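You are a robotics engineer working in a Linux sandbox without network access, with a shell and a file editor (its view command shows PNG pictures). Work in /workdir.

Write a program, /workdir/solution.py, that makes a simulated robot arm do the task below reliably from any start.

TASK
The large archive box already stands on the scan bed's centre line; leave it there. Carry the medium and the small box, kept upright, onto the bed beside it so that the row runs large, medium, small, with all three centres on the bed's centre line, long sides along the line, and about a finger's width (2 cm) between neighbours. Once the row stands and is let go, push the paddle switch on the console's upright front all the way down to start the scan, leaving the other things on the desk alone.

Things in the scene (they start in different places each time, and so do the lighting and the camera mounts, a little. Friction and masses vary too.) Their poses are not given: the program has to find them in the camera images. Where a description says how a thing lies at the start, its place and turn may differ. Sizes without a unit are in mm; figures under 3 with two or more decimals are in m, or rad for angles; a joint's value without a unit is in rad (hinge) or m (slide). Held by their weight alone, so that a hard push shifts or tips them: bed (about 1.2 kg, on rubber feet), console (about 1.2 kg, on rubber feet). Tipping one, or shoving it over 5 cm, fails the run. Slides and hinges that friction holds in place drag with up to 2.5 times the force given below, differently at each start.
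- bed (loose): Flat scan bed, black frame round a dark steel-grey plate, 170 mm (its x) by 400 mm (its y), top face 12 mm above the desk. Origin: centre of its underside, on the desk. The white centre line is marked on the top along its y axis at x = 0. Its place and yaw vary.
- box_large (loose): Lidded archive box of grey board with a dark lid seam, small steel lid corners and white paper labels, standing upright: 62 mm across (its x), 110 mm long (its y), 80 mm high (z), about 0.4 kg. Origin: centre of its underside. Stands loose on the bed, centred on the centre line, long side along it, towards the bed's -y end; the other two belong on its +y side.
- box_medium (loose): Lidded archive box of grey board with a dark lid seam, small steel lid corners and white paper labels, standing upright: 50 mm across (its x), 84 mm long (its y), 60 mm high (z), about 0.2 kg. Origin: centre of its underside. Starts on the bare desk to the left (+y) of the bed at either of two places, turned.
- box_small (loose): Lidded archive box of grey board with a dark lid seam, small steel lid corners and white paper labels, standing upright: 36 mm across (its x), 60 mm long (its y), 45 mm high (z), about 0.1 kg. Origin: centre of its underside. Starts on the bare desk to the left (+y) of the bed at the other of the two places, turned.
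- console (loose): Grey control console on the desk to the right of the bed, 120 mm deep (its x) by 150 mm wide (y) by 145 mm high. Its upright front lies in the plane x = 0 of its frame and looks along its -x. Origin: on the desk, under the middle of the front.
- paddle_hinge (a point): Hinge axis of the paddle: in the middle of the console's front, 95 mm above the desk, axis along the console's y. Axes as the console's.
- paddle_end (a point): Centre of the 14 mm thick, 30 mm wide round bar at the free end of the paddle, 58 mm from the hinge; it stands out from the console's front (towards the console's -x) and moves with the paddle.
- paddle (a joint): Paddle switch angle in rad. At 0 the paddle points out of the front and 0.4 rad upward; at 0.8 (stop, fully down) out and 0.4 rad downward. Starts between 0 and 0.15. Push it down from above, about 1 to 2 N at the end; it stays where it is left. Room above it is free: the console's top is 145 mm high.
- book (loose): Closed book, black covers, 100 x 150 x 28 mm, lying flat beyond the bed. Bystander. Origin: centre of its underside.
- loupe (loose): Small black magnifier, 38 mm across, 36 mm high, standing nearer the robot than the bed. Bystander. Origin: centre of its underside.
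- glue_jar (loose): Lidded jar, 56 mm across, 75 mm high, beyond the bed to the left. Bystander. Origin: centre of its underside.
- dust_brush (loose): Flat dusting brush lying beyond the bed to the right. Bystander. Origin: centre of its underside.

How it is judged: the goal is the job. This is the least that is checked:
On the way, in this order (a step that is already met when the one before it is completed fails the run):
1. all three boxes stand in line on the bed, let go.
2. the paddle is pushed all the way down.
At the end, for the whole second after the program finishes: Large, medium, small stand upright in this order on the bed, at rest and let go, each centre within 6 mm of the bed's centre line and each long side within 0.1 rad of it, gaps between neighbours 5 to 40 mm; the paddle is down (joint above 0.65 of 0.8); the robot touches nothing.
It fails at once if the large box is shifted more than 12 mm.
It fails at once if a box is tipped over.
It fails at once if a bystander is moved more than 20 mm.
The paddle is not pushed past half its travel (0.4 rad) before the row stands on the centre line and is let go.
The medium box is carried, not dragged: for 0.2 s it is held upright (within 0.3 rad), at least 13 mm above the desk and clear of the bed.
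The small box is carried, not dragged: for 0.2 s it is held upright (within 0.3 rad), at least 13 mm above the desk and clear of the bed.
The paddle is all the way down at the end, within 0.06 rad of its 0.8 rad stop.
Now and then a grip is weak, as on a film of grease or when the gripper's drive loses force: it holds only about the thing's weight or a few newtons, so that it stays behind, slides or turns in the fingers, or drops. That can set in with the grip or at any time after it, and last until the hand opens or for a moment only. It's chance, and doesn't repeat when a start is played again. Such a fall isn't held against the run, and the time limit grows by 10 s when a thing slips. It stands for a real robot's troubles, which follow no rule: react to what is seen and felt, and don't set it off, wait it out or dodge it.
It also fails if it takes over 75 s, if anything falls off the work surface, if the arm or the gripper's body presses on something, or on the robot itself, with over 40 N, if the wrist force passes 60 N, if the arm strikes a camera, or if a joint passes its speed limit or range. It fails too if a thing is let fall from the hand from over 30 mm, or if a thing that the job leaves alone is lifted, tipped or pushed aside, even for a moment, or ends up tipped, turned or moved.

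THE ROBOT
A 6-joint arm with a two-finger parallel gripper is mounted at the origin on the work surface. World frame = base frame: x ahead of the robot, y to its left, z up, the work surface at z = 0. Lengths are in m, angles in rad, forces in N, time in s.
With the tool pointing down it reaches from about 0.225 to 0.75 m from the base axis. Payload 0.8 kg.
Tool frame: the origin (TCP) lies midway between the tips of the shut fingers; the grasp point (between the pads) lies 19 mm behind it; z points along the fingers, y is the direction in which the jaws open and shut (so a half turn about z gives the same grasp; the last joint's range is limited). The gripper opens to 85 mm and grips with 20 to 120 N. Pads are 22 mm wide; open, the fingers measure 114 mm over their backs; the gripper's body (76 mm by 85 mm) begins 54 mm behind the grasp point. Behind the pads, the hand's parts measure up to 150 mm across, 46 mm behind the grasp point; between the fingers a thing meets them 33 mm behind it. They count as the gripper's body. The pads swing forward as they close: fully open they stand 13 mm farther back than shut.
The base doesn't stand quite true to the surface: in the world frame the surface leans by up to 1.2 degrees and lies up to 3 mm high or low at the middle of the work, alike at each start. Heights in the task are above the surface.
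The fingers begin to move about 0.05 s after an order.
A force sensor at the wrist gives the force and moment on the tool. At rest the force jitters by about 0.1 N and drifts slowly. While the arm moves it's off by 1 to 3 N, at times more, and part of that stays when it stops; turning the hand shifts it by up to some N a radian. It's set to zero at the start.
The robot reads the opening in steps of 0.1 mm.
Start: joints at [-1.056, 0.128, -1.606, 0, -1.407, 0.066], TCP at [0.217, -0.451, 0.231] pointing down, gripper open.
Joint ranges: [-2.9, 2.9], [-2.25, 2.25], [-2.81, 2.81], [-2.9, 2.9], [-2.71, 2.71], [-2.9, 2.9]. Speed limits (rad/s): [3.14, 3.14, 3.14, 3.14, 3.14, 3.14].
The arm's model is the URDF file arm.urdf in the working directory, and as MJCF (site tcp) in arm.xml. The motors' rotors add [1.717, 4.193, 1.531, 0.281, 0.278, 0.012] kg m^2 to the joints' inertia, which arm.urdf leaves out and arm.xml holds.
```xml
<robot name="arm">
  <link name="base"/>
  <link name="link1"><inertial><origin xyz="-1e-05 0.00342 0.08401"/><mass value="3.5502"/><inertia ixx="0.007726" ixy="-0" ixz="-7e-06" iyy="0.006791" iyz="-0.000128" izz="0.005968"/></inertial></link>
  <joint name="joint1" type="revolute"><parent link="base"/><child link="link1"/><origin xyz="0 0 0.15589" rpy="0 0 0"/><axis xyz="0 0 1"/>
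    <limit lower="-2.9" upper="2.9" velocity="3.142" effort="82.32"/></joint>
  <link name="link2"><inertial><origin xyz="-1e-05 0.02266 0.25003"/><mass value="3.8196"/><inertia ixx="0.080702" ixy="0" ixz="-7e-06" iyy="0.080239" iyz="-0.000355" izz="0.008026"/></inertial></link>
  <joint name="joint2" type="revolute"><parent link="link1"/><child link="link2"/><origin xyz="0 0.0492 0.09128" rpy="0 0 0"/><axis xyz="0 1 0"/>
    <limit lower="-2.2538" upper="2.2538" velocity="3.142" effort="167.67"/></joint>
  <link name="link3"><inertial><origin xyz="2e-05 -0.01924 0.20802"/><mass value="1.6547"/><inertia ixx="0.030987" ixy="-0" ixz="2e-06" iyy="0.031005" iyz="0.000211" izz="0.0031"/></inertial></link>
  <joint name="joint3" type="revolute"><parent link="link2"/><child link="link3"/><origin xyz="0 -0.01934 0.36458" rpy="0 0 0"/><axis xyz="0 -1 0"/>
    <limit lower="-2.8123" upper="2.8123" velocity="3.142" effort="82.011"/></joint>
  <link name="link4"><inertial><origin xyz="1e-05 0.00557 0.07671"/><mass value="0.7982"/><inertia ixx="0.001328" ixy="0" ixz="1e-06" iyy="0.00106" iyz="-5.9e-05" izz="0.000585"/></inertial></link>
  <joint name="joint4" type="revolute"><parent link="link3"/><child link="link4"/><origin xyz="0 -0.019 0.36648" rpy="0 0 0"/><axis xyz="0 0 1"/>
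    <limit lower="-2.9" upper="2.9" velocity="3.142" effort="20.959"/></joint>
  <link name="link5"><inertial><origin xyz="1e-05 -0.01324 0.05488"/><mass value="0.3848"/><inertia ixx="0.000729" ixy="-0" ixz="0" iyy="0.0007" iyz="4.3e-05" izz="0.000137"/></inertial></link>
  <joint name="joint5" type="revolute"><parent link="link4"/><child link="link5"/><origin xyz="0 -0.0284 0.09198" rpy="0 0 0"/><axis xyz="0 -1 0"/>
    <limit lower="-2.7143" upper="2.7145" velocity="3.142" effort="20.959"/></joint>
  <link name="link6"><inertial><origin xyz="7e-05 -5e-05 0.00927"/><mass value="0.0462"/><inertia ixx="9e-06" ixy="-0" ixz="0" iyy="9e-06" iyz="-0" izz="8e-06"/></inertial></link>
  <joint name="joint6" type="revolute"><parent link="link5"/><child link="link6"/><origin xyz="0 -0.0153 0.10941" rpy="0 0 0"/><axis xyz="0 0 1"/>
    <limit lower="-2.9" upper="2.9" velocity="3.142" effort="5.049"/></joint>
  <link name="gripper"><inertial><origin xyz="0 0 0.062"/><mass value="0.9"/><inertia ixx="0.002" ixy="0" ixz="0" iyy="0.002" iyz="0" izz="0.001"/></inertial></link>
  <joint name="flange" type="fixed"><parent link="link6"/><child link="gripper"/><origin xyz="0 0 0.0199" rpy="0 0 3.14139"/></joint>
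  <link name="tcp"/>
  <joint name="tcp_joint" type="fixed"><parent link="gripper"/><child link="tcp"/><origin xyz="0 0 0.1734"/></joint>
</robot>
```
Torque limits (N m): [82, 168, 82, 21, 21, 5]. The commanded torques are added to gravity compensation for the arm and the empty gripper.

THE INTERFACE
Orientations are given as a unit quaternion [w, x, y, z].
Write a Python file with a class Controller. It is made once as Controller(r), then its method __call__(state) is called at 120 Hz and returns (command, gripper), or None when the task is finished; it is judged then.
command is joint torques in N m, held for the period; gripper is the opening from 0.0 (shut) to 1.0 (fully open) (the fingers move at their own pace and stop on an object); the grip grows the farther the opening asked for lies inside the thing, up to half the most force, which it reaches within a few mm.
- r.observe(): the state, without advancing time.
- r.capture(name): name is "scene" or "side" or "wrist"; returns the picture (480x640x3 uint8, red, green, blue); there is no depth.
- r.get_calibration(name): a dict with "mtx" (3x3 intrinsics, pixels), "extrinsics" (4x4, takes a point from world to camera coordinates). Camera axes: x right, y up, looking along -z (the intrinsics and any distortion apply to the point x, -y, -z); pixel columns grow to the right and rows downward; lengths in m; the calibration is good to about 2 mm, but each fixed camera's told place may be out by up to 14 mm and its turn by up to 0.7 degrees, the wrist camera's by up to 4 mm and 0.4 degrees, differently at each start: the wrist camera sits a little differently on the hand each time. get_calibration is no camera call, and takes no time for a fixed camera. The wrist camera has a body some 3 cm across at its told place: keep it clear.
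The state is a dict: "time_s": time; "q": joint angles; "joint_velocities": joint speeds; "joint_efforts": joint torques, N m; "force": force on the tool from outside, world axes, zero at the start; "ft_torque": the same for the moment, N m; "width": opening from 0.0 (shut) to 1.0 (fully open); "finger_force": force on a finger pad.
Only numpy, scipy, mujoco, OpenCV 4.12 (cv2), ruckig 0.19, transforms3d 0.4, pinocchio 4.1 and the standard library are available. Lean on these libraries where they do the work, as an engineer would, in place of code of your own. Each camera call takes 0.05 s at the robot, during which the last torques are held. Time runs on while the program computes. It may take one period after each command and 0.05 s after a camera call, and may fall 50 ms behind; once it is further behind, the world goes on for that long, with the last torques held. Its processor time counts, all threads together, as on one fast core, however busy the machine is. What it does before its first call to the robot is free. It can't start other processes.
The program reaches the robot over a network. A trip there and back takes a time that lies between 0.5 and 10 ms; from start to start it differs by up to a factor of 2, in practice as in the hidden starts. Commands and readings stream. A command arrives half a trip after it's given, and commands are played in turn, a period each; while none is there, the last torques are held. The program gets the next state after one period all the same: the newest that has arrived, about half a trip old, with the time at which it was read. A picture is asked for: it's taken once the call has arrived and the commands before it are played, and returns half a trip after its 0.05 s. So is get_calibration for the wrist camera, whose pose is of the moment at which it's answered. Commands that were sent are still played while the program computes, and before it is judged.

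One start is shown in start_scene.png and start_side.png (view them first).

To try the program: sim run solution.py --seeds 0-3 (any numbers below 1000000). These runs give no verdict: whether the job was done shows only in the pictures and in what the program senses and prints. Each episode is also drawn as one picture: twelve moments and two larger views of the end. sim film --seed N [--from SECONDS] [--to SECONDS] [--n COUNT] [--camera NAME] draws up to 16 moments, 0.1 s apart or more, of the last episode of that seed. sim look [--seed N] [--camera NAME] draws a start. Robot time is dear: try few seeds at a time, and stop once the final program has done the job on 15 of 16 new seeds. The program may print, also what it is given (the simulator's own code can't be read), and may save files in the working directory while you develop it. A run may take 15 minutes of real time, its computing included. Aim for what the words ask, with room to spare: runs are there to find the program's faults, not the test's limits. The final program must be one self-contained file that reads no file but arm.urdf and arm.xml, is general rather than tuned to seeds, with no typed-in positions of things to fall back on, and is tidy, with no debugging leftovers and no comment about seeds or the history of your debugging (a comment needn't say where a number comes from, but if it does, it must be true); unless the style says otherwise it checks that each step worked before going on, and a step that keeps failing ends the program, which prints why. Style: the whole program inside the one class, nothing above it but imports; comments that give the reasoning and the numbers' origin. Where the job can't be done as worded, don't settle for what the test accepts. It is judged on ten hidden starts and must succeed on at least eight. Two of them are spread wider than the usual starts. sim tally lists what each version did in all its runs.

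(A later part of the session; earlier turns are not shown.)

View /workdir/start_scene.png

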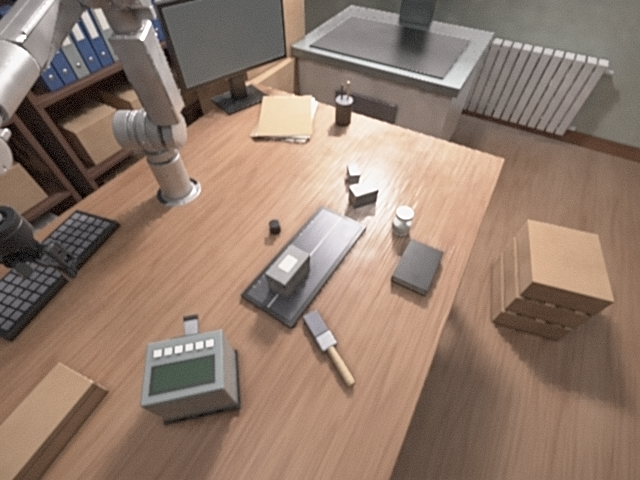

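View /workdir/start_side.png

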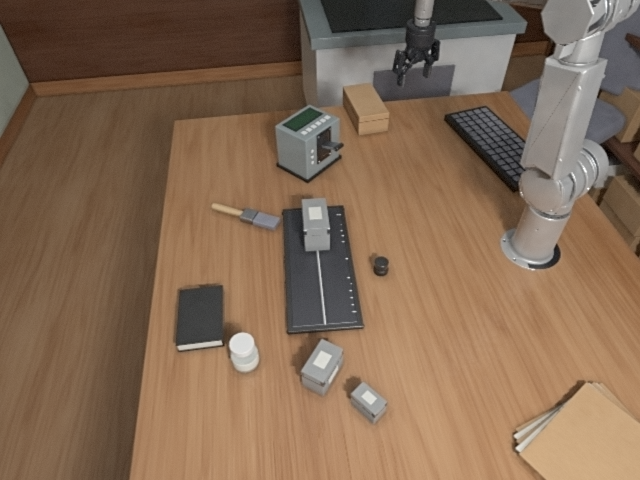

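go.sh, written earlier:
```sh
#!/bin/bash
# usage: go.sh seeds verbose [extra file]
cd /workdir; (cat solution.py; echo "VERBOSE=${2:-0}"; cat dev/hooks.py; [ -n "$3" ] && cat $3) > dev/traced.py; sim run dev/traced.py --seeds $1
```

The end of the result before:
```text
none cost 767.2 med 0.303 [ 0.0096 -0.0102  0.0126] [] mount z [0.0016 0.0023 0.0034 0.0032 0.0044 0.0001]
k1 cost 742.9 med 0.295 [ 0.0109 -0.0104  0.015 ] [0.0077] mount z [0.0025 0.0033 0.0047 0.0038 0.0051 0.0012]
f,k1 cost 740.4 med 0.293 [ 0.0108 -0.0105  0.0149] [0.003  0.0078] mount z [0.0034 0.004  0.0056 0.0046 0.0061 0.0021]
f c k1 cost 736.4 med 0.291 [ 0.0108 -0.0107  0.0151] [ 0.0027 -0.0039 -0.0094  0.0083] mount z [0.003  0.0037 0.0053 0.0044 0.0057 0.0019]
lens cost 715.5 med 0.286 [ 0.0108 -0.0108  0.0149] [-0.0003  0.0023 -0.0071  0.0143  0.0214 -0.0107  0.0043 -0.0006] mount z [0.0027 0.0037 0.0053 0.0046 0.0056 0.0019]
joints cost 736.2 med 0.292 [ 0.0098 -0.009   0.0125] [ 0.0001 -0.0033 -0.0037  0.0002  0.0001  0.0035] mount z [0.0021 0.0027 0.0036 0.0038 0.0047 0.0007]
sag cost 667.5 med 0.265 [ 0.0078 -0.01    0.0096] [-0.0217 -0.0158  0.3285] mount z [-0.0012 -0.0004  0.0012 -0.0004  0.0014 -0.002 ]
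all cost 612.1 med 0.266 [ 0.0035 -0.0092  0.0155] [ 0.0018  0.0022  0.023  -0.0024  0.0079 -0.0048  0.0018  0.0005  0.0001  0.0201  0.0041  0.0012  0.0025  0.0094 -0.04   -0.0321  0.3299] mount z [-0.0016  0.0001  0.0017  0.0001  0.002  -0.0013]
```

```bash
cd /workdir; python - <<'E'
import sys; sys.path.insert(0,'dev'); from ed import edit
t=open('solution.py').read()
def between(a,b): i=t.index(a); return t[i:t.index(b,i)]
edit('list(product(views, ("bed", *self.ROW)))','list(product(console_views + views, ("bed", *self.ROW)))',
'(10, 5, 2), calibrate=True).items():\n            if share < 0.5','(12, 6, 3, 2), calibrate=True).items():\n            if share < self.AGREE',
'(5, 2)).items():\n            if share < 0.5','(5, 2)).items():\n            if share < self.AGREE',
'''        # The large box, not yet known, hides part of the bed's edges, hence the low share.
''','','(6, 3, 2))[name] > 0.4','(6, 3, 2))[name] > self.AGREE',
'        if share < 0.5:\n            return lambda','        if share < self.AGREE:\n            return lambda','return share < 0.5 or','return share < self.AGREE or',
'''    LOOSE = (0.05, 0.05, 0.01, 0.2, 0.2, 0.5)
''','''    LOOSE = (0.05, 0.05, 0.01, 0.2, 0.2, 0.5)
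    AGREE = 0.4  # least share of a thing's edges that a fit must find; true fits find 0.6 to 1
''',
'''        self.chart_centre = self.point(bed, (0, 0.2, self.CARRY))
''','''        # The chart's plane is near the tops of the book and the loupe (28 and 36 mm).
        self.chart_centre = self.point(bed, (0, 0.2, 0.033))
''','distance = (outside - inside) * self.CELL','distance = (outside - inside - 0.5) * self.CELL',
between('        for _ in range(3):\n            yield from self.move(tip','    # ------------------------------------------------------------------ keeping'),
'''        drag = 0.0
        for _ in range(3):
            yield from self.move(tip(-0.15), 0.25)
            yield from self.wait(0.25)
            rest = self.force()[2]
            recent = deque(maxlen=60)

            def jammed():
                # The paddle drags with 5 N at most, and about 11 N would lift the console's back.
                recent.append(self.force()[2] - rest)
                return recent[-1] > 8.0

            felt = False
            if (yield from self.follow(arc(-0.15, 0.6), 0.04, jammed)):
                # The pictures give the console's height to about 5 mm, which is too coarse, so
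                # creep from 11 mm above the stop to 8 mm below it until the drag is exceeded.
                drag = max(drag, np.percentile(recent, 75))
                felt = not (yield from self.follow(arc(0.6, 0.96), 0.009, lambda: self.force()[2] > rest + drag + 2.5))
            short = self.here()[2] - tip(0.8)[2]
            yield from self.move(above, 0.25)
            if felt and short < 0.007:
                yield from self.wait(0.2)
                yield from self.park()
                return
        raise RuntimeError("the paddle's stop was not felt at the height where it should be")

''')
E
cat > dev/inj1.py <<'E'

B2=Controller
class Controller(B2):
    # let go of each box once while it crosses the bed's edge
    dropped=()
    def slip_watch(s,name,offset):
        f=super().slip_watch(name,offset)
        def g():
            h=s.here(); p=s.local(s.pose['bed'],h[:3]); d=max(abs(p[0])-.085,abs(p[1])-.2)
            if name not in s.dropped and d<(0.035 if name=='medium' else 0.015):
                s.dropped+=(name,); s.opening=s.SIZE[name][0]+.002; s.until=s.state['time_s']+.2; s.back=s.SIZE[name][0]-.008; print(s.T(),'INJECT',name)
            return f()
        return g
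    until=None
    def __call__(s,st):
        if s.until and st['time_s']>s.until: s.until=None; s.opening=s.back
        return super().__call__(st)
    def locate(s,name):
        yield from super().locate(name); print(s.T(),'located',name,s.pose[name])
E
dev/go.sh 4-5 0 dev/inj1.py
```

```text
seed 4: ran (51.66 s, 2.12 s of it while the program computed)
  peaks (forces smoothed over 0.04 s; joint_speed as a share of its limit): {'wrist_N': 16.83, 'joint_speed': 0.62}
  printed:
    10.76 fit {'console': 0.92, 'bed': 0.9, 'large': 0.83, 'small': 1.0, 'medium': 0.92} 1.08s 
    mount [-0.0013 -0.0025  0.0064 -0.0017 -0.0004 -0.0033] desk [ 0.0089 -0.0085  0.0122] console [ 0.5112 -0.4258  0.0002  0.      0.     -0.5892] large on bed [ 0.0001 -0.1124  0.012 ]
    11.27 grip medium (array([0.  , 0.  , 0.02]), 0.07) [ 0.5912  0.2193  0.      0.      0.     -0.293 ]
    13.64 width 0.049095960187353634 ff 64.43240404129028
    14.83 INJECT medium
    The medium box is not held firmly; it will be gripped anew.
    15.48 watch n 8 min share 1.00 cpu 0.011 first [-0.0002 -0.0024 -0.0204 -0.019  -0.0013 -0.0017] dev [0.     0.0003 0.     0.0053 0.     0.    ]
    17.36 located medium [ 0.6001  0.1391  0.0081 -0.2566 -0.0112 -0.2401]
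    17.36 after medium [ -3.1 203.9] -0.072
    17.37 grip medium (array([0.  , 0.  , 0.02]), 0.07) [ 0.6001  0.1391  0.0081 -0.2566 -0.0112 -0.2401]
    19.82 width 0.04920245901639344 ff 63.788816928863525
    23.04 watch n 14 min share 0.93 cpu 0.020 first [-0.0003 -0.0029 -0.0181 -0.0143 -0.0009 -0.0027] dev [0.     0.0003 0.0002 0.0041 0.     0.    ]
    24.97 located medium [ 0.5689 -0.0631  0.012   0.      0.     -0.1701]
    24.97 after medium [ 0.  -0.7] -0.002
    26.56 located small [0.4097 0.3215 0.     0.     0.     0.089 ]
    26.57 grip small (array([0.   , 0.   , 0.009]), 0.055999999999999994) [0.4097 0.3215 0.     0.     0.     0.089 ]
    28.93 width 0.03503811475409836 ff 62.02605128288269
    31.06 INJECT small
    The small box is not held firmly; it will be gripped anew.
    32.25 watch n 15 min share 1.00 cpu 0.013 first [-0.0001 -0.0022 -0.0097 -0.0185 -0.0007  0.0011] dev [0.     0.0007 0.0004 0.0176 0.     0.    ]
    34.13 located small [ 0.5777  0.1021  0.0138 -0.0141  0.0296 -0.0336]
    34.13 after small [-19.   72.4] 0.134
    34.22 grip small (array([0.   , 0.   , 0.009]), 0.055999999999999994) [ 0.5777  0.1021  0.0138 -0.0141  0.0296 -0.0336]
    36.62 width 0.03503811475409836 ff 62.08178400993347
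    38.87 watch n 9 min share 1.00 cpu 0.016 first [-0.0001 -0.0014 -0.0103 -0.0067 -0.0007  0.0011] dev [0.     0.0002 0.0001 0.0049 0.     0.    ]
    40.78 located small [ 0.5844  0.0279  0.012   0.      0.     -0.1655]
    40.78 after small [0.1 0.4] 0.003
    42.38 fit {'large': 1.0, 'medium': 1.0, 'small': 1.0, 'bed': 0.87} 0.07s 
    42.38 ROW medium [ 0.1 -0.6] -0.003 small [0.2 1.1] 0.005 large [  -0.2 -112.8   12. ]
    48.40 paddle low point [-57.0417  -0.0289  79.6323] nominal z 79.4; Fz there 5.742591682216324
    saved 57_-7 50.18
seed 5: ran (55.94 s, 1.73 s of it while the program computed)
  peaks (forces smoothed over 0.04 s; joint_speed as a share of its limit): {'wrist_N': 15.32, 'joint_speed': 0.62}
  printed:
    10.68 fit {'console': 0.98, 'bed': 0.84, 'large': 0.82, 'small': 1.0, 'medium': 1.0} 0.78s 
    mount [-0.0006 -0.0053  0.0061 -0.0025  0.0015  0.0048] desk [ 0.01   -0.0073  0.0116] console [ 0.5055 -0.428   0.0014  0.      0.     -0.6527] large on bed [-0.0001 -0.1134  0.012 ]
    10.92 grip medium (array([0.  , 0.  , 0.02]), 0.07) [ 0.3867  0.4102  0.      0.      0.     -0.2715]
    13.29 width 0.04898946135831382 ff 64.5162034034729
    15.62 INJECT medium
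    The medium box is not held firmly; it will be gripped anew.
    16.62 watch n 16 min share 1.00 cpu 0.013 first [ 0.0004 -0.0026 -0.0205 -0.0188 -0.0006  0.0012] dev [0.     0.0005 0.0003 0.0088 0.     0.    ]
    18.49 located medium [ 0.5053  0.1357  0.0087 -0.0088 -0.3362 -0.0705]
    18.49 after medium [-97.9 205.8] 0.015
    18.55 grip medium (array([0.  , 0.  , 0.02]), 0.07) [ 0.5053  0.1357  0.0087 -0.0088 -0.3362 -0.0705]
    22.75 located medium [ 0.4975  0.1363  0.0075 -0.0085 -0.2854 -0.0963]
    22.75 after medium [-105.6  205.7] -0.011
    22.76 grip medium (array([0.  , 0.  , 0.02]), 0.07) [ 0.4975  0.1363  0.0075 -0.0085 -0.2854 -0.0963]
    25.15 width 0.048882962529274 ff 65.19940495491028
    28.14 watch n 16 min share 1.00 cpu 0.015 first [ 0.0004 -0.0023 -0.0246 -0.0068 -0.0007  0.0011] dev [0.     0.0002 0.0002 0.004  0.     0.    ]
    30.04 located medium [ 0.5855 -0.0776  0.012   0.      0.     -0.0825]
    30.04 after medium [0.2 0.1] 0.003
    31.52 located small [0.589  0.2622 0.     0.     0.     0.173 ]
    31.57 grip small (array([0.   , 0.   , 0.009]), 0.055999999999999994) [0.589  0.2622 0.     0.     0.     0.173 ]
    33.90 width 0.03503811475409836 ff 62.8624963760376
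    35.49 INJECT small
    The small box is not held firmly; it will be gripped anew.
    36.55 watch n 11 min share 0.70 cpu 0.020 first [ 0.0003  0.0002 -0.0103  0.0399  0.0001 -0.0024] dev [0.     0.0008 0.0003 0.0185 0.     0.    ]
    38.45 located small [ 0.5985  0.0912  0.0148 -0.0397 -0.0181 -0.0175]
    38.45 after small [-1.2 77.3] 0.067
    38.46 grip small (array([0.   , 0.   , 0.009]), 0.055999999999999994) [ 0.5985  0.0912  0.0148 -0.0397 -0.0181 -0.0175]
    40.83 width 0.03493161592505855 ff 62.464009523391724
    42.95 watch n 9 min share 1.00 cpu 0.016 first [ 0.0004 -0.0011 -0.0107  0.0084  0.0001  0.001 ] dev [0.     0.0002 0.0001 0.006  0.     0.    ]
    44.88 located small [ 0.5936  0.0154  0.012   0.      0.     -0.0932]
    44.88 after small [0.4 1.4] -0.008
    46.47 fit {'large': 1.0, 'medium': 1.0, 'small': 1.0, 'bed': 0.86} 0.05s 
    46.47 ROW medium [0.4 0.4] 0.005 small [0.7 2.4] -0.004 large [  -0.2 -113.9   12. ]
    52.74 paddle low point [-55.808   -0.0508  77.6556] nominal z 79.4; Fz there 6.92334435760322
    saved 58_-8 54.54
seed 4 drawn, picture: /workdir/pics/film_20_4.png
seed 5 drawn, picture: /workdir/pics/film_20_5.png
2 run
```

```bash
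cd /workdir; python -c "
import sys; sys.path.insert(0,'dev')
from show import *
s,D=load('58_-8'); curves(D,14.5,26)
S=D['shots']; pick=lambda t:min(S,key=lambda x:abs(x[2]-t))
sheet([draw(s,pick(t)) for t in (15.6,18.5,22.7,25.2,33.9,35.4)])"
```

View /workdir/pics/m.png

View /workdir/pics/p.png

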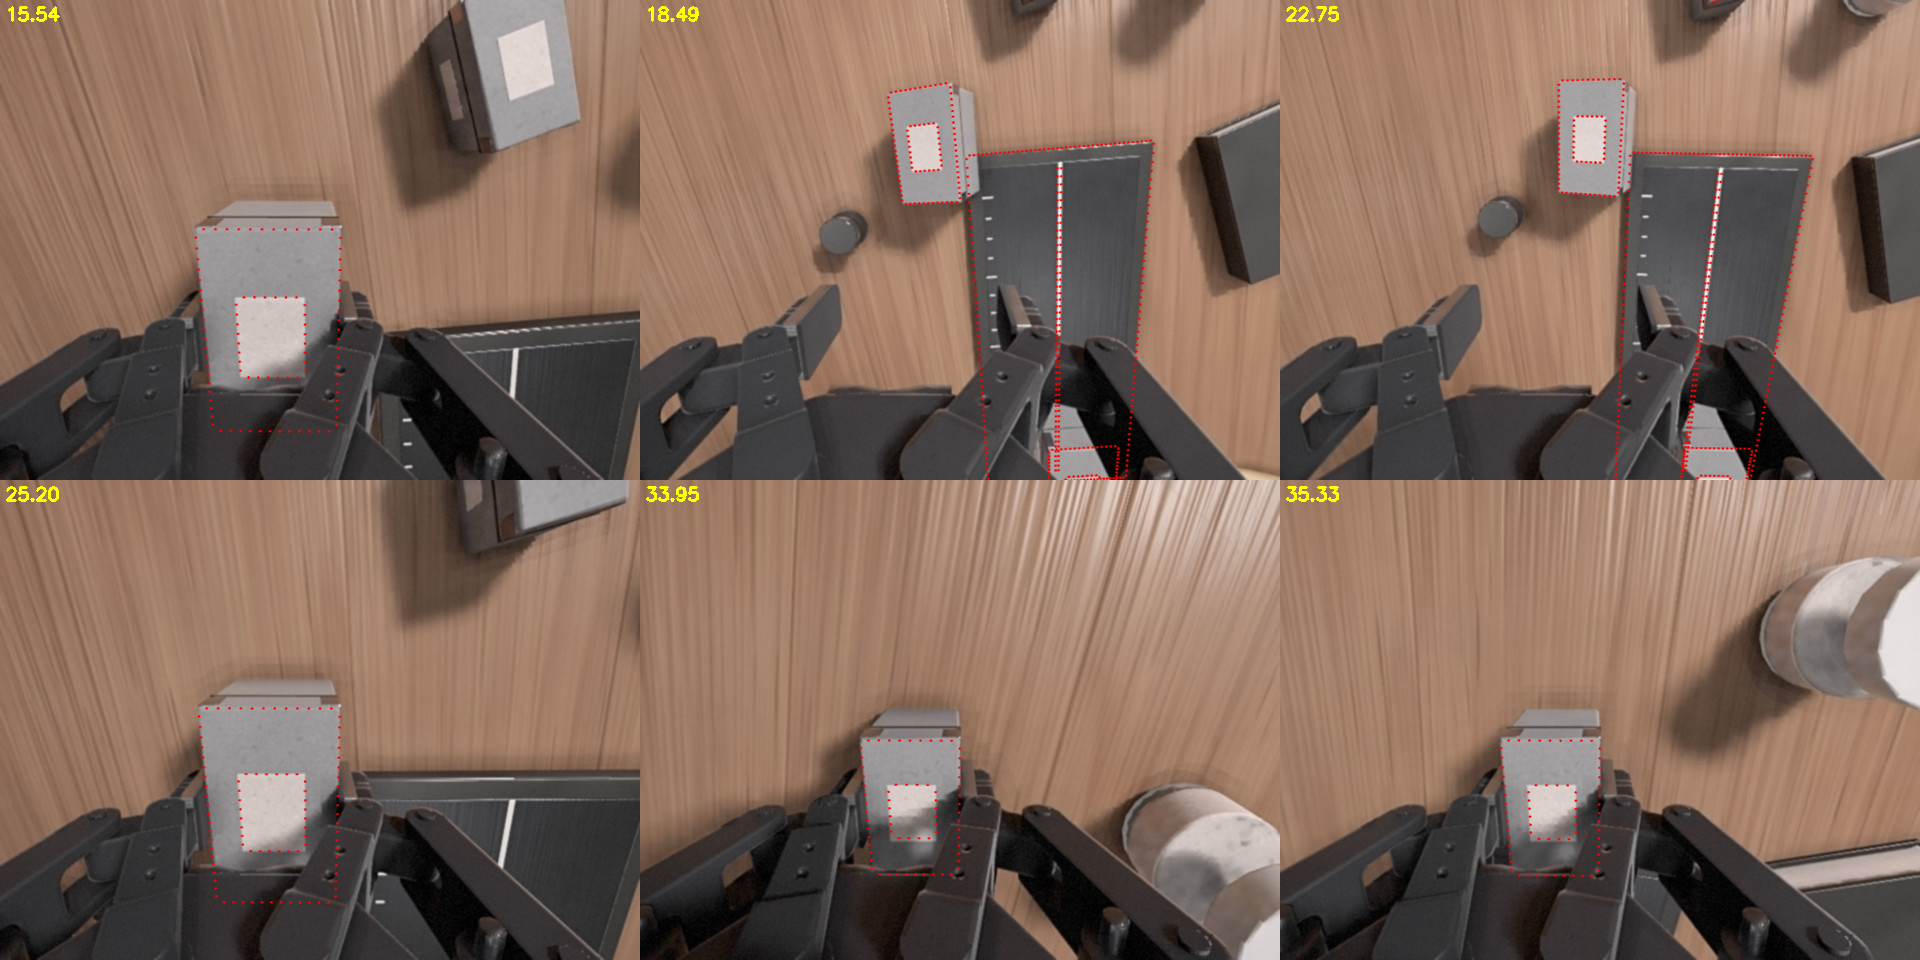

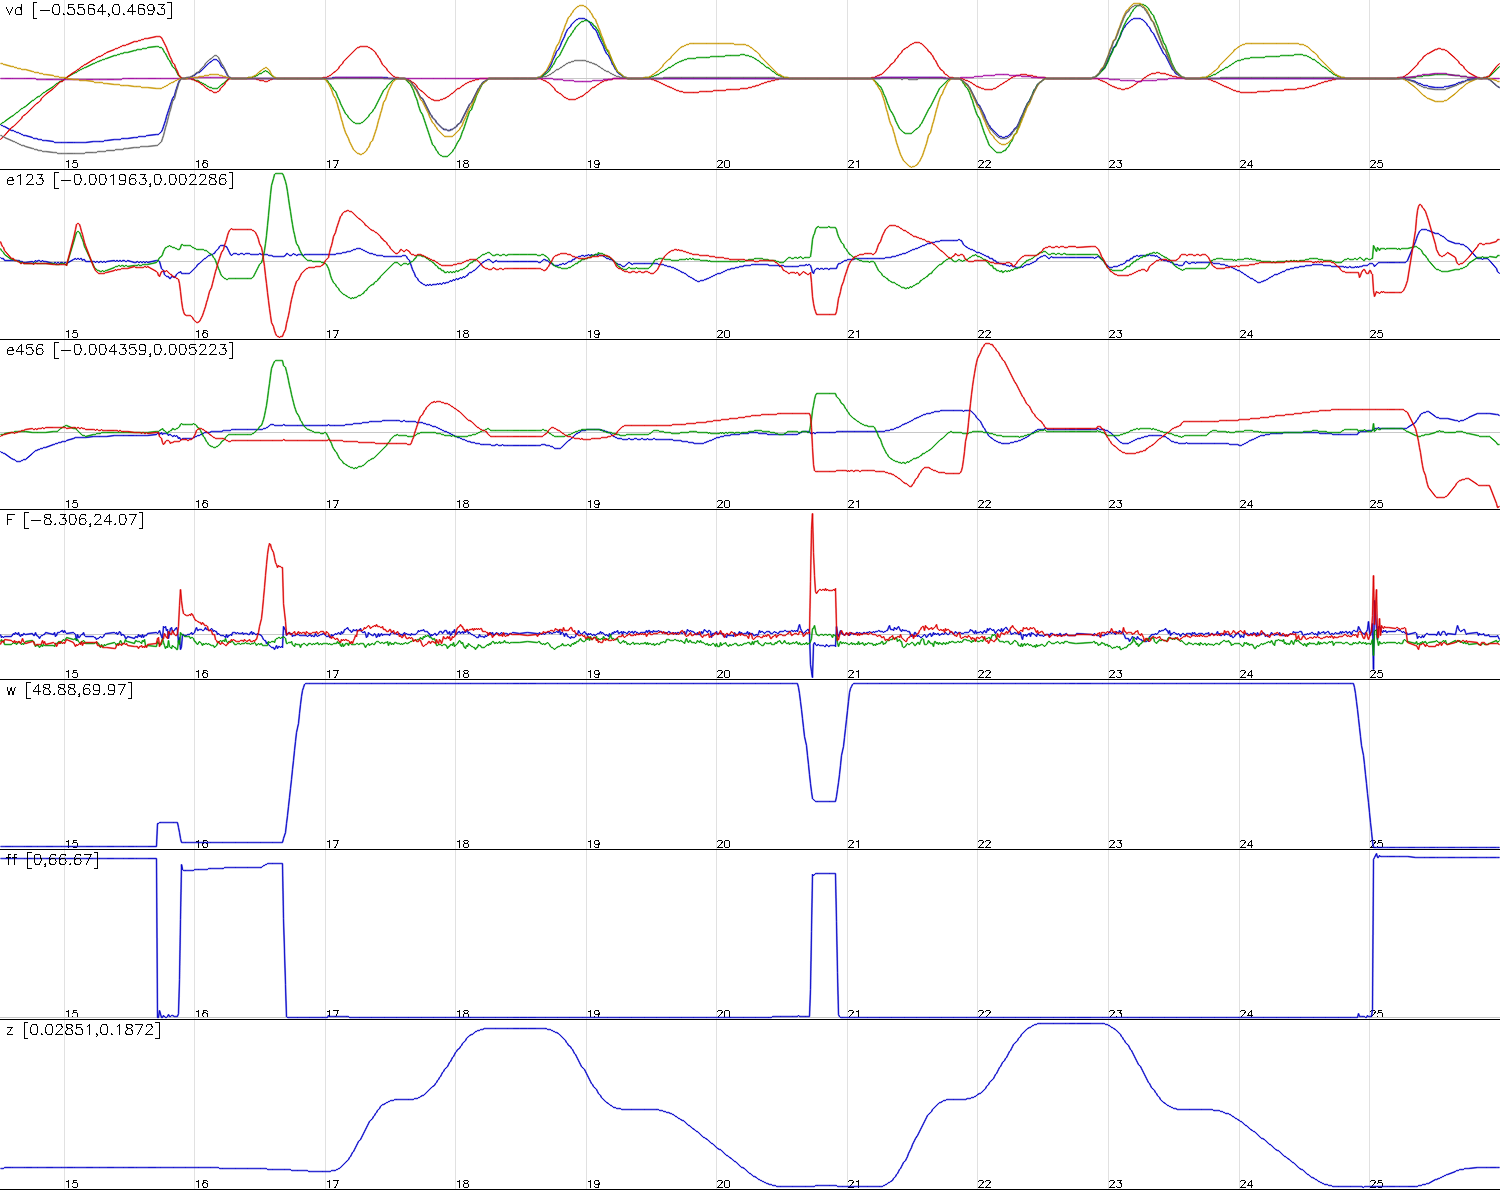

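```bash
cd /workdir; python - <<'E'
import sys; sys.path.insert(0,'dev'); from ed import edit
t=open('solution.py').read()
def between(a,b): i=t.index(a); return t[i:t.index(b,i)]
edit(between('        box = self.pose[name].copy()\n        box[4]','        self.opening = opening\n        yield from self.move(self.hand_for(box, (*'),
'''        box = self.pose[name]
        width, _, height = self.SIZE[name]
''','self.move(hand, 0.1, self.touch(8.0))','self.move(self.hand_for(box, offset), 0.1, self.touch(8.0))',
'"""Close the jaws across a box; say','"""Close the jaws across a box, leaning as it does; say',
'''        corners = self.corners(name)

''','''        lid = self.corners(name)[1::2]

''','self.point(self.pose[name], corners)\n','self.point(self.pose[name], lid)\n',
'(0.002, 0.01, 0.01, 0.05, 0.01, 0.01), (10, 3))','(0.002, 0.005, 0.005, 0.02, 0.01, 0.01), (10, 5, 2))',
'''        yield from self.push_paddle()

''','''        offsets = [abs(self.on_bed(n)[0]) for n in self.ROW]
        gaps = [self.on_bed(b)[1] - self.on_bed(a)[1] - (self.SIZE[a][1] + self.SIZE[b][1]) / 2 for a, b in pairwise(self.ROW)]
        print(f"The row stands within {1000 * max(offsets):.1f} mm of the line, with gaps of {1000 * gaps[0]:.0f} and {1000 * gaps[1]:.0f} mm.")
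        yield from self.push_paddle()
        print("The paddle is down at its stop.")

''','import product','import pairwise, product')
E
cat > dev/inj2.py <<'E'

B2=Controller
class Controller(B2):
    # force the high route, and report one slip on it
    fired=False
    def choose_route(s,name,c):
        return super().choose_route(name,lambda p:c(p)-1.0*(np.abs(s.local(s.pose['bed'],p)[...,1]-.2)<.01))
    def slip_watch(s,name,offset):
        f=super().slip_watch(name,offset)
        def g():
            if name=='small' and not s.fired and s.local(s.pose['bed'],s.here()[:3])[1]<.235: s.fired=True; print('INJECT'); return True
            return f()
        return g
E
dev/go.sh 5 0 dev/inj1.py; dev/go.sh 8 0 dev/inj2.py
```

```text
seed 5: ran (52.37 s, 1.6 s of it while the program computed)
  peaks (forces smoothed over 0.04 s; joint_speed as a share of its limit): {'wrist_N': 14.62, 'joint_speed': 0.62}
  printed:
    10.74 fit {'console': 0.98, 'bed': 0.83, 'large': 0.82, 'small': 1.0, 'medium': 1.0} 0.59s 
    mount [-0.0004 -0.0053  0.006  -0.0027  0.001   0.0048] desk [ 0.0097 -0.0074  0.0113] console [ 0.5056 -0.428   0.0013  0.      0.     -0.6527] large on bed [ 0.     -0.1133  0.012 ]
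    11.07 grip medium (array([0.  , 0.  , 0.02]), 0.07) [ 0.3867  0.4102  0.      0.      0.     -0.2713]
    13.37 width 0.04898946135831382 ff 64.43494319915771
    15.69 INJECT medium
    The medium box is not held firmly; it will be gripped anew.
    16.73 watch n 16 min share 1.00 cpu 0.026 first [ 0.0004 -0.0022 -0.0205 -0.011  -0.0017  0.0008] dev [0.     0.0006 0.0003 0.0111 0.     0.    ]
    18.60 located medium [ 0.5056  0.1367  0.0083 -0.0045 -0.3298 -0.1297]
    18.60 after medium [-97.7 206.7] -0.044
    18.66 grip medium (array([0.  , 0.  , 0.02]), 0.07) [ 0.5056  0.1367  0.0083 -0.0045 -0.3298 -0.1297]
    21.12 width 0.049095960187353634 ff 62.94357419013977
    24.66 watch n 17 min share 1.00 cpu 0.032 first [ 0.0005 -0.0018 -0.0194 -0.0084 -0.0016 -0.0001] dev [0.     0.0007 0.0003 0.0102 0.     0.    ]
    26.57 located medium [ 0.5855 -0.0775  0.012   0.      0.     -0.0849]
    26.57 after medium [0.2 0.1] 0.0
    27.98 located small [0.589  0.2622 0.     0.     0.     0.1745]
    27.98 grip small (array([0.   , 0.   , 0.009]), 0.055999999999999994) [0.589  0.2622 0.     0.     0.     0.1745]
    30.32 width 0.03503811475409836 ff 62.72817134857178
    31.93 INJECT small
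    The small box is not held firmly; it will be gripped anew.
    32.99 watch n 11 min share 0.70 cpu 0.033 first [ 0.0001 -0.0009 -0.0101  0.0156  0.0001 -0.0028] dev [0.     0.0013 0.0006 0.0323 0.     0.    ]
    34.88 located small [ 0.6062  0.0908  0.0144 -0.0396 -0.0155 -0.0162]
    34.88 after small [ 6.5 77.4] 0.069
    34.89 grip small (array([0.   , 0.   , 0.009]), 0.055999999999999994) [ 0.6062  0.0908  0.0144 -0.0396 -0.0155 -0.0162]
    37.24 width 0.03503811475409836 ff 61.78106904029846
    39.39 watch n 9 min share 1.00 cpu 0.024 first [ 0.0003 -0.001  -0.0103  0.0096 -0.0004  0.0016] dev [0.     0.0002 0.0001 0.0044 0.     0.    ]
    41.32 located small [ 0.5935  0.0152  0.012   0.      0.     -0.0994]
    41.32 after small [0.2 1. ] -0.014
    42.89 fit {'large': 1.0, 'medium': 1.0, 'small': 1.0, 'bed': 0.86} 0.08s 
    42.89 ROW medium [0.5 0.5] 0.002 small [0.6 2. ] -0.012 large [  -0.1 -113.8   12. ]
    The row stands within 0.6 mm of the line, with gaps of 21 and 22 mm.
    49.19 paddle low point [-55.8974  -0.0298  77.7916] nominal z 79.4; Fz there 6.396472168194423
    The paddle is down at its stop.
    saved 58_-8 50.99
seed 5 drawn, picture: /workdir/pics/film_21_5.png
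1 run
seed 8: ran (12.26 s, 1.12 s of it while the program computed)
  peaks (forces smoothed over 0.04 s; joint_speed as a share of its limit): {'wrist_N': 1.24, 'joint_speed': 0.62}
  printed:
    Traceback (most recent call last):
      File "/workdir/dev/traced.py", line 857, in __call__
        try: out = super().__call__(st)
                   ~~~~~~~~~~~~~~~~^^^^
      File "/workdir/dev/traced.py", line 114, in __call__
        next(self.steps)
        ~~~~^^^^^^^^^^^^
      File "/workdir/dev/traced.py", line 132, in run
        yield from self.transfer(name)
      File "/workdir/dev/traced.py", line 894, in transfer
        yield from super().transfer(name); print(s.T(),'after',*s.report(name))
        ^^^^^^^^^^^^^^^^^^^^^^^^^^^^^^^^^
      File "/workdir/dev/traced.py", line 243, in transfer
        route = self.choose_route(name, clearance)
      File "/workdir/dev/traced.py", line 907, in choose_route
        return super().choose_route(name,lambda p:c(p)-1.0*(np.abs(s.local(s.pose['bed'],p)[...,1]-.2)<.01))
               ~~~~~~~~~~~~~~~~~~~~^^^^^^^^^^^^^^^^^^^^^^^^^^^^^^^^^^^^^^^^^^^^^^^^^^^^^^^^^^^^^^^^^^^^^^^^^
      File "/workdir/dev/traced.py", line 885, in choose_route
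        s.maps.append((name,c(g).astype(np.float32),o,s.chart_centre,{k:v.copy() for k,v in s.pose.items()}))
                            ~^^^
      File "/workdir/dev/traced.py", line 907, in <lambda>
        return super().choose_route(name,lambda p:c(p)-1.0*(np.abs(s.local(s.pose['bed'],p)[...,1]-.2)<.01))
                                                                   ~~~~~~~^^^^^^^^^^^^^^^^^
      File "/workdir/dev/traced.py", line 817, in local
        return (points - matrix[:3, 3]) @ matrix[:3, :3]
                ~~~~~~~^~~~~~~~~~~~~~~
    ValueError: operands could not be broadcast together with shapes (250,250,2) (3,) 
    10.63 fit {'console': 1.0, 'bed': 0.81, 'large': 1.0, 'small': 0.95, 'medium': 0.96} 0.68s 
    mount [-0.0026  0.0003  0.0048 -0.0006  0.0021  0.0066] desk [ 0.0068 -0.0091  0.0062] console [ 0.4958 -0.4491 -0.0001  0.      0.     -0.7808] large on bed [ 0.0009 -0.0962  0.012 ]
    10.87 grip medium (array([0.  , 0.  , 0.02]), 0.07) [ 0.5557  0.3005  0.      0.      0.     -0.0956]
    saved 56_-8 10.87
seed 8 drawn, picture: /workdir/pics/film_22_8.png
1 run
```

```bash
cd /workdir; sed -i "s/np.abs(s.local(s.pose\['bed'\],p)\[...,1\]-.2)<.01/np.abs(p[...,1]-s.pose['bed'][1]-.2)<.01/" dev/inj2.py; dev/go.sh 8 0 dev/inj2.py; wc solution.py; sed -n 15,420p solution.py
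```

```text
seed 8: ran (51.33 s, 1.85 s of it while the program computed)
  peaks (forces smoothed over 0.04 s; joint_speed as a share of its limit): {'wrist_N': 8.42, 'joint_speed': 0.62}
  printed:
    10.97 fit {'console': 1.0, 'bed': 0.79, 'large': 1.0, 'small': 0.95, 'medium': 0.96} 0.73s 
    mount [-0.0026  0.0003  0.005  -0.0006  0.0019  0.0068] desk [ 0.0071 -0.009   0.0064] console [ 0.4958 -0.4491 -0.      0.      0.     -0.7807] large on bed [ 0.0009 -0.0962  0.012 ]
    11.35 grip medium (array([0.  , 0.  , 0.02]), 0.07) [ 0.5556  0.3005  0.      0.      0.     -0.0956]
    HIGH route
    13.72 width 0.049095960187353634 ff 63.966472148895264
    20.02 watch n 24 min share 1.00 cpu 0.012 first [-0.0002 -0.002  -0.0197 -0.0143 -0.0024 -0.003 ] dev [0.     0.0005 0.0001 0.0076 0.     0.    ]
    21.94 after medium [-0.3 -0.1] -0.004
    23.32 grip small (array([0.   , 0.   , 0.009]), 0.055999999999999994) [ 0.631   0.1952  0.      0.      0.     -0.776 ]
    HIGH route
    25.65 width 0.03503811475409836 ff 62.68928647041321
    INJECT
    The small box is not held firmly; it will be gripped anew.
    31.35 watch n 13 min share 0.80 cpu 0.029 first [-0.0004 -0.0017 -0.0096 -0.0043 -0.0016  0.0015] dev [0.     0.0017 0.0008 0.0427 0.     0.    ]
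    33.30 after small [ 41.4 129.6] -0.529
    33.31 grip small (array([0.   , 0.   , 0.009]), 0.055999999999999994) [ 0.6166  0.1584  0.      0.      0.     -0.607 ]
    35.67 width 0.03503811475409836 ff 62.28044271469116
    38.52 watch n 13 min share 1.00 cpu 0.026 first [-0.0003 -0.0019 -0.0089 -0.0092 -0.0019  0.0002] dev [0.     0.0011 0.0004 0.0252 0.     0.    ]
    40.46 after small [-0.1 -0.4] -0.003
    41.97 fit {'large': 1.0, 'medium': 1.0, 'small': 1.0, 'bed': 0.75} 0.06s 
    41.97 ROW medium [0.2 0.1] -0.001 small [0.3 0.5] -0.001 large [  0.5 -96.9  12. ]
    The row stands within 0.5 mm of the line, with gaps of 20 and 21 mm.
    48.09 paddle low point [-56.8843   0.0245  78.9514] nominal z 79.4; Fz there 6.661046107095894
    The paddle is down at its stop.
    saved 56_-8 49.93
seed 8 drawn, picture: /workdir/pics/film_23_8.png
1 run
  845  5663 45240 solution.py
class Controller:
    """Lines up the archive boxes on the scan bed, then pushes the paddle down.

    A fixed camera says roughly where things are. The wrist camera then sees each from close by,
    and one edge fit over all its pictures gives the things' poses, the camera's true mount and
    the desk's lean. Boxes are carried low and watched in the hand, so that one that slips has
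    next to no way to fall, and is simply put down and gripped anew.

    A pose is [x, y, z, turn about x, about y, about z] in the desk's frame, in m and rad. The
    hand's pose has the axes of a box that it holds: x through the jaws, y towards the wrist
    camera, z up the fingers; its origin is the TCP. Steps that take time are generators that
    yield once per control period.
    """

    # From the task: across, along and high.
    SIZE = {
        "bed": (0.170, 0.400, 0.012),
        "large": (0.062, 0.110, 0.080),
        "medium": (0.050, 0.084, 0.060),
        "small": (0.036, 0.060, 0.045),
        "console": (0.120, 0.150, 0.145),
    }
    ROW = ("large", "medium", "small")
    BED_TOP = 0.012
    JAR_TOP = 0.075  # the tallest bystander
    GAP = 0.020
    STROKE = 0.085
    FINGER = 0.0145  # thickness: (114 mm over the backs - 85 mm opening) / 2
    PAD = 0.022
    PERIOD = 1 / 120
    MASS = {"medium": 0.2, "small": 0.1}

    # How far the TCP goes below the lid. The pads then cover over 30 mm, more than the carrying
    # height, while the lid stays 12 mm short of the palm and the fingertips 9 mm above the desk.
    GRIP_DEPTH = {"medium": 0.040, "small": 0.036}
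    CARRY = 0.024  # underside above the desk: 12 mm over the bed, and the task asks for 13 mm
    TRAVEL = 0.20  # TCP height that clears the console
    TRIES = 5

    # Joint friction, dry (N m) and viscous (N m s), from a regression on logged moves. Joint 4
    # has the same torque limit and rotor as joint 5 and gets its figures.
    DRY = np.array([1.15, 2.2, 1.23, 0.32, 0.32, 0.063])
    VISCOUS = np.array([0.9, 2.0, 0.95, 0.21, 0.21, 0.107])
    BANDWIDTH = 22.0  # rad/s, low enough for a period's hold plus a 10 ms network trip
    LATENCY = 0.0125  # typical time from a reading to the middle of the torque that answers it

    HAND_TO_TOOL = np.array([[0, 1, 0, 0], [1, 0, 0, 0], [0, 0, -1, 0], [0, 0, 0, 1.0]])
    # The fingertips begin at row 290 of the wrist picture and the palm at row 410.
    ROWS_ABOVE_FINGERS = 288
    ROWS_ABOVE_PALM = 400
    # The obstacle chart: 1 m square.
    CELL = 0.004
    CELLS = 250
    # How far a fit may move a pose (one standard deviation): standing flat, or lying anyhow.
    FLAT = (0.05, 0.05, 0, 0, 0, 0.5)
    LOOSE = (0.05, 0.05, 0.01, 0.2, 0.2, 0.5)
    AGREE = 0.4  # least share of a thing's edges that a fit must find; true fits find 0.6 to 1

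    def __init__(self, r):
        cv2.setNumThreads(1)
        self.r = r
        self.model = mujoco.MjModel.from_xml_path("arm.xml")
        self.model.opt.gravity[:] = 0  # the robot compensates for gravity itself
        self.data = mujoco.MjData(self.model)

        # Rectangles on each thing's top: (centre x, y, z, size x, y, shade). Shade is 1 if it is
        # lighter than its surround, -1 if darker, 0 for the outline, where anything may lie
        # behind. Outlines are the task's; the rest was measured in wrist pictures.
        self.marks = {
            "bed": [(0, 0, 0.012, 0.170, 0.400, 0), (0, 0, 0.012, 0.0034, 0.370, 1)],  # centre line
            "console": [(0.06, 0, 0.145, 0.120, 0.150, 0), (0.08, 0, 0.145, 0.056, 0.122, -1)]  # screen
            + [(0.028, 0.0204 * (k - 2.5), 0.149, 0.014, 0.014, 1) for k in range(6)],  # buttons
        }
        for name in self.ROW:
            w, l, h = self.SIZE[name]
            self.marks[name] = [(0, 0, h, w, l, 0), (0, 0, h, 0.5 * w, 0.4 * l, 1)]  # label
        self.edges = {name: self.sample_edges(marks) for name, marks in self.marks.items()}

        self.pose = {}
        self.mount = np.zeros(6)  # true wrist camera relative to the told one
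        self.desk = np.zeros(6)  # desk in the robot's frame
        self.fixed_views = []
        self.chart_centre = None
        self.in_sight, self.seen, self.votes = np.zeros((3, self.CELLS, self.CELLS))

        self.state = r.observe()
        self.q_set = np.array(self.state["q"])
        self.v_set, self.a_set, self.integral = np.zeros((3, 6))
        self.opening = self.STROKE
        self.payload = 0.0
        self.parked = False
        self.forces = deque(maxlen=5)
        self.camera_in_hand = np.linalg.inv(self.told_camera("wrist")[1] @ self.hand_frame(self.q_set))
        self.steps = self.run()

    def __call__(self, state):
        self.state = state
        self.forces.append(state["force"])
        try:
            next(self.steps)
        except StopIteration:
            return None
        except RuntimeError as reason:
            print(f"Stopped: {reason}")
            return None
        return self.torques(), self.opening / self.STROKE

    # ------------------------------------------------------------------ the job

    def run(self):
        yield from self.survey()
        tries = dict.fromkeys(self.MASS, 0)
        name = "medium"
        while name:
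            tries[name] += 1
            if tries[name] > self.TRIES:
                raise RuntimeError(f"the {name} box is not in its place after {self.TRIES} tries")
            yield from self.transfer(name)
            name = next((n for n in self.MASS if not self.in_place(n)), None)
            if name is None:
                yield from self.inspect_row()
                name = next((n for n in self.MASS if not self.in_place(n)), None)
        offsets = [abs(self.on_bed(n)[0]) for n in self.ROW]
        gaps = [self.on_bed(b)[1] - self.on_bed(a)[1] - (self.SIZE[a][1] + self.SIZE[b][1]) / 2 for a, b in pairwise(self.ROW)]
        print(f"The row stands within {1000 * max(offsets):.1f} mm of the line, with gaps of {1000 * gaps[0]:.0f} and {1000 * gaps[1]:.0f} mm.")
        yield from self.push_paddle()
        print("The paddle is down at its stop.")

    def survey(self):
        """Find everything, and calibrate camera and desk on the way."""
        # The looks differ in yaw, which separates the mount's sideways error from the things'
        # places, and in tilt, which separates its lengthwise error from the desk's height.
        def console_looks(pose):
            yaw = pose[5] - np.pi / 2
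            return [(self.point(pose, (0, 0, 0.12)), yaw, 0.45, 0.31), (self.point(pose, (0.04, 0, 0.145)), yaw, 0, 0.26)]

        def bed_looks(pose):
            return [(self.point(pose, (0, -0.09, 0)), -2.8, 0.35, 0.40), (pose[:3], -np.pi / 2, 0, 0.40)]

        yield from self.park()
        self.fixed_views = [self.capture("side"), self.capture("scene")]
        # The console is on the right and the boxes on the left; each search spans the arm's reach there.
        console_views = yield from self.find("console", (0.45, -0.35), 0.003, self.turns(np.pi, 0.1), console_looks)
        views = yield from self.find("bed", (0.5, 0), 0.004, self.turns(0.9, 0.03), bed_looks)
        bed = self.pose["bed"]
        if not self.spot(views[-1], "large", bed[:2], 0.2, self.BED_TOP, bed[5] + self.turns(0.1, 0.05)):
            raise RuntimeError("the large box is not seen on the bed")
        views.append((yield from self.look(self.point(bed, (-0.05, 0.30, 0)), 0, 0.35, 0.48)))
        for name in ("small", "medium"):
            views += yield from self.find(name, (0.48, 0.35), 0.002, self.turns(np.pi / 2, 0.1), self.box_looks(name))

        sights = [(view, "console") for view in console_views] + list(product(console_views + views, ("bed", *self.ROW)))
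        # The console is far from the rest, so its height is not tied quite to their plane.
        slack = dict.fromkeys(self.pose, self.FLAT) | {"console": (0.05, 0.05, 0.002, 0, 0, 0.5)}
        for name, share in self.fit(sights, slack, (12, 6, 3, 2), calibrate=True).items():
            if share < self.AGREE:
                raise RuntimeError(f"the pictures disagree about where the {name} is")
        # The chart's plane is near the tops of the book and the loupe (28 and 36 mm).
        self.chart_centre = self.point(bed, (0, 0.2, 0.033))
        for view in views:
            self.chart(view)

    def find(self, name, centre, cell, yaws, looks):
        """Go and look where a fixed camera shows `name`; return the wrist views, taken at `looks(pose)`."""
        for fixed in self.fixed_views:
            score, guess = self.search(fixed, name, centre, 0.3, 0, yaws, cell)
            if score < 0.25:  # even a half-hidden thing scores more
                continue
            views = []
            for look in looks(guess):
                views.append((yield from self.look(*look)))
            if self.spot(views[-1], name, guess[:2], 0.06, 0, guess[5] + self.turns(0.25, 0.025)):
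                return views
        raise RuntimeError(f"the {name} is not found")

    def box_looks(self, name):
        return lambda pose: [(self.point(pose, (0, 0, self.SIZE[name][2])), self.grip_yaw(pose[5]), 0, 0.26)]

    def locate(self, name):
        """Look for a box around where it should be. After a slip it may lie on the bed's edge."""
        last = self.pose[name].copy()
        aim, yaw, tilt, distance = self.box_looks(name)(last)[0]
        for rise, radius in ((0, 0.06), (0.08, 0.15), (0.16, 0.25)):
            view = yield from self.look(aim, yaw, tilt, distance + rise)
            for base in sorted((0, self.BED_TOP), key=lambda z: abs(z - last[2])):
                if self.spot(view, name, last[:2], radius, base, self.turns(np.pi / 2, 0.08), self.LOOSE):
                    pose = self.pose[name]
                    on_bed = self.over_bed(self.footprint(name, pose))
                    if on_bed.all() or not on_bed.any():
                        pose[2:5] = self.BED_TOP * on_bed.all(), 0, 0
                        self.fit([(view, name)], {name: self.FLAT}, (3, 2))
                    self.chart(view)
                    return
        raise RuntimeError(f"the {name} box is not seen standing upright")

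    def place_for(self, name):
        """The pose that a box belongs in, counted along the line from its neighbour."""
        before = self.ROW[self.ROW.index(name) - 1]
        along = self.on_bed(before)[1] + (self.SIZE[before][1] + self.SIZE[name][1]) / 2 + self.GAP
        return np.r_[self.point(self.pose["bed"], (0, along, self.BED_TOP)), 0, 0, self.pose["bed"][5]]

    def on_bed(self, name):
        return self.local(self.pose["bed"], self.pose[name][:3])

    def in_place(self, name):
        """Within about half of what the task allows."""
        place, pose = self.place_for(name), self.pose[name]
        across, along, _ = np.abs(self.local(place, pose[:3]))
        return across < 0.003 and along < 0.006 and abs(np.sin(pose[5] - place[5])) < 0.05

    def inspect_row(self):
        """Measure the boxes against the line in one picture, in which calibration errors cancel."""
        bed = self.pose["bed"]
        # With the picture's long side along the bed, the line shows at both ends of the row.
        view = yield from self.look(bed[:3], bed[5] - np.pi / 2, 0, 0.36)
        slack = dict.fromkeys(self.ROW, self.FLAT) | {"bed": (0.003, 0.001, 0, 0, 0, 0.01)}
        for name, share in self.fit(list(product([view], slack)), slack, (5, 2)).items():
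            if share < self.AGREE:
                raise RuntimeError(f"the {name} is not seen where it should be in the row")

    def transfer(self, name):
        """One try at taking a box to its place. It ends with the hand empty and the box measured."""
        hand = self.here()
        if np.linalg.norm(hand[:2] - self.pose[name][:2]) > 0.15:
            yield from self.locate(name)
        yield from self.park()
        clearance = self.clearance_map(name)
        offset, opening = self.choose_grip(name, clearance)
        route = self.choose_route(name, clearance)
        if (yield from self.grip(name, offset, opening)):
            yield from self.carry(name, offset, route, clearance)
        yield from self.set_opening(opening)
        self.payload = 0.0
        # Straight up until the fingertips are above the tallest box.
        hand = self.here()
        yield from self.move([*hand[:2], max(hand[2], 0.11), *hand[3:]])
        yield from self.locate(name)

    def grip(self, name, offset, opening):
        """Close the jaws across a box, leaning as it does; say whether they hold something of its width."""
        box = self.pose[name]
        width, _, height = self.SIZE[name]
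        self.opening = opening
        yield from self.move(self.hand_for(box, (*offset[:2], height + 0.035)))
        yield from self.wait(0.1)
        if not (yield from self.move(self.hand_for(box, offset), 0.1, self.touch(8.0))):
            print(f"The hand met something on its way down to the {name} box.")
            return False
        # 8 mm inside the box gives the full grip.
        yield from self.set_opening(width - 0.008)
        return self.holds(name)

    def carry(self, name, offset, route, clearance):
        """Take the held box along `route` and stand it down: at the end, or on the way if it slips."""
        slipped = self.slip_watch(name, offset)
        hands = np.array([self.hand_for(pose, offset) for pose in route])
        self.payload = self.MASS[name]
        held = yield from self.move(hands[0], 0.1, slipped)
        if held:
            # 0.2 m/s is about half the speed at which a dropped small box could topple.
            bumped = self.touch(10.0)
            held = yield from self.follow(hands[1:], 0.2, lambda: slipped() or bumped())
        if not held:
            print(f"The {name} box is not held firmly; it will be gripped anew.")
            now = np.linalg.norm(hands[:, :2] - self.here()[:2], axis=1).argmin()
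            landing = self.landing(name, route, now, clearance)
            if landing != now and self.holds(name):
                step = np.sign(landing - now)
                yield from self.follow(hands[np.arange(now, landing, step) + step], 0.08, self.touch(6.0))

        hand = self.here()
        box = np.r_[self.point(hand, -offset), hand[3:]]
        height, box[2] = box[2], self.BED_TOP * self.over_bed(box[:3])
        self.pose[name] = box
        # Go 2 mm past the expected height or until the support pushes back; a box that has slid
        # down in the fingers arrives early. 15 mm/s keeps the overshoot under 1 mm.
        for above, speed in ((0.012, 0.06), (-0.002, 0.015)):
            if self.holds(name) and height > box[2] + above + 0.002:
                yield from self.wait(0.1)
                if not (yield from self.move(self.hand_for(box + (0, 0, above, 0, 0, 0), offset), speed, self.touch(4.0))):
                    break

    def landing(self, name, route, now, clearance):
        """The route's nearest pose where a box stands flat and free, never a step up from `now`."""
        on_bed = self.over_bed(route[now, :3])
        for k in range(now, len(route)) if on_bed else range(now, -1, -1):
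            outline = self.footprint(name, route[k], 0.003)
            if (self.over_bed(outline) == on_bed).all() and clearance(outline).min() > 0:
                break
        return k

    def holds(self, name):
        return abs(self.width() - self.SIZE[name][0]) < 0.004

    def slip_watch(self, name, offset):
        """A test of whether the box still sits in the hand as it does now."""
        self.pose[name] = np.r_[-offset, 0, 0, 0]  # counted from the hand until it is put down
        lid = self.corners(name)[1::2]

        def measure(slack, reaches):
            view = self.capture("wrist", in_hand=True)
            share = self.fit([(view, name)], {name: slack}, reaches)[name]
            return share, self.point(self.pose[name], lid)

        share, gripped = measure((0.002, 0.005, 0.005, 0.02, 0.01, 0.01), (10, 5, 2))
        if share < self.AGREE:
            return lambda: True
        last = self.state["time_s"]

        def slipped():
            nonlocal last
            # A sound grip reads about 60 N, and none should be under the gripper's least, 20 N.
            if not self.holds(name) or self.state["finger_force"] < 20.0:
                return True
            # A picture freezes the torques for 0.05 s, so the servo gets twice that in between.
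            if self.state["time_s"] - last < 0.1:
                return False
            # Between the pads a box can only slide and turn in their plane.
            share, now = measure((0, 0.005, 0.005, 0.03, 0, 0), (6, 2))
            last = self.state["time_s"]
            return share < self.AGREE or np.linalg.norm(now - gripped, axis=1).max() > 0.004

        return slipped

    def push_paddle(self):
        """Press the paddle's bar down along its arc with shut fingertips until the stop is felt."""
        console = self.pose["console"]

        def tip(angle):
            # Hinge 95 mm up, arm 58 mm, bar radius 7 mm. The tip sits 3 mm outboard of the bar,
            # so that its inner edge misses the blade once that slopes down.
            rise = 0.4 - angle
            point = self.point(console, (-0.058 * np.cos(rise) - 0.003, 0, 0.102 + 0.058 * np.sin(rise)))
            return np.r_[point, 0, 0, console[5] - np.pi / 2]

        def arc(start, end):
            return [tip(angle) for angle in np.linspace(start, end, 9)[1:]]

        above = tip(-0.15)
        above[2] = self.TRAVEL
        self.opening = 0.0
        yield from self.move(above)
        drag = 0.0
        for _ in range(3):
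            yield from self.move(tip(-0.15), 0.25)
            yield from self.wait(0.25)
            rest = self.force()[2]
            recent = deque(maxlen=60)

            def jammed():
                # The paddle drags with 5 N at most, and about 11 N would lift the console's back.
                recent.append(self.force()[2] - rest)
                return recent[-1] > 8.0

            felt = False
            if (yield from self.follow(arc(-0.15, 0.6), 0.04, jammed)):
                # The pictures give the console's height to about 5 mm, which is too coarse, so
                # creep from 11 mm above the stop to 8 mm below it until the drag is exceeded.
                drag = max(drag, np.percentile(recent, 75))
                felt = not (yield from self.follow(arc(0.6, 0.96), 0.009, lambda: self.force()[2] > rest + drag + 2.5))
            short = self.here()[2] - tip(0.8)[2]
            yield from self.move(above, 0.25)
            if felt and short < 0.007:
                yield from self.wait(0.2)
                yield from self.park()
                return
        raise RuntimeError("the paddle's stop was not felt at the height where it should be")

    # ------------------------------------------------------------------ keeping clear

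    def chart(self, view):
        """Add a picture's votes on which cells hold something other than bare desk."""
        light, warmth = view.image.sum(axis=2), self.warmth(view.image)
        sky = slice(0, view.rows)
        # Wood stays brown in shadow, whereas the bystanders are white, grey or black.
        odd = (warmth < 0.4 * np.median(warmth[sky])) | (light < 0.25 * np.median(light[sky]))
        free = ~self.silhouettes(view, ("bed", *self.ROW))
        layers = np.dstack([np.ones_like(free), free, free & odd]).astype(np.float32)
        top, _ = self.rectify(view, layers, self.chart_centre, 0, self.CELL, self.CELLS, 0)
        self.in_sight += top[..., 0]
        self.seen += top[..., 1]
        self.votes += top[..., 2]

    def clearance_map(self, name):
        """A function giving the distance from points to the nearest thing that `name` could hit."""
        # Glare and the smear of a tall thing move from view to view; the thing itself stays.
        blocked = (self.votes > 0.6 * self.seen) & (self.seen > 0.5)
        blocked = cv2.morphologyEx(blocked.astype(np.uint8), cv2.MORPH_OPEN, np.ones((3, 3), np.uint8))
        blocked[self.in_sight < 0.5] = 1

        def cells(points):
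            return (points[..., :2] - self.chart_centre[:2]) / self.CELL + (self.CELLS - 1) / 2

        for other in set(self.ROW) - {name}:
            outline = np.round(cells(self.footprint(other, self.pose[other]))).astype(np.int32)
            cv2.fillConvexPoly(blocked, cv2.convexHull(outline), 1)
        outside, inside = (cv2.distanceTransform(m, cv2.DIST_L2, cv2.DIST_MASK_PRECISE) for m in (1 - blocked, blocked))
        distance = (outside - inside - 0.5) * self.CELL
        return lambda points: map_coordinates(distance, np.moveaxis(cells(points), -1, 0)[::-1], order=1)

    def choose_grip(self, name, clearance):
        """The TCP's place in the box's frame and the opening: the roomiest grip that keeps clear."""
        width, length, height = self.SIZE[name]
        box = self.pose[name]
        box[3:] = self.turned(box)
        options = []
```

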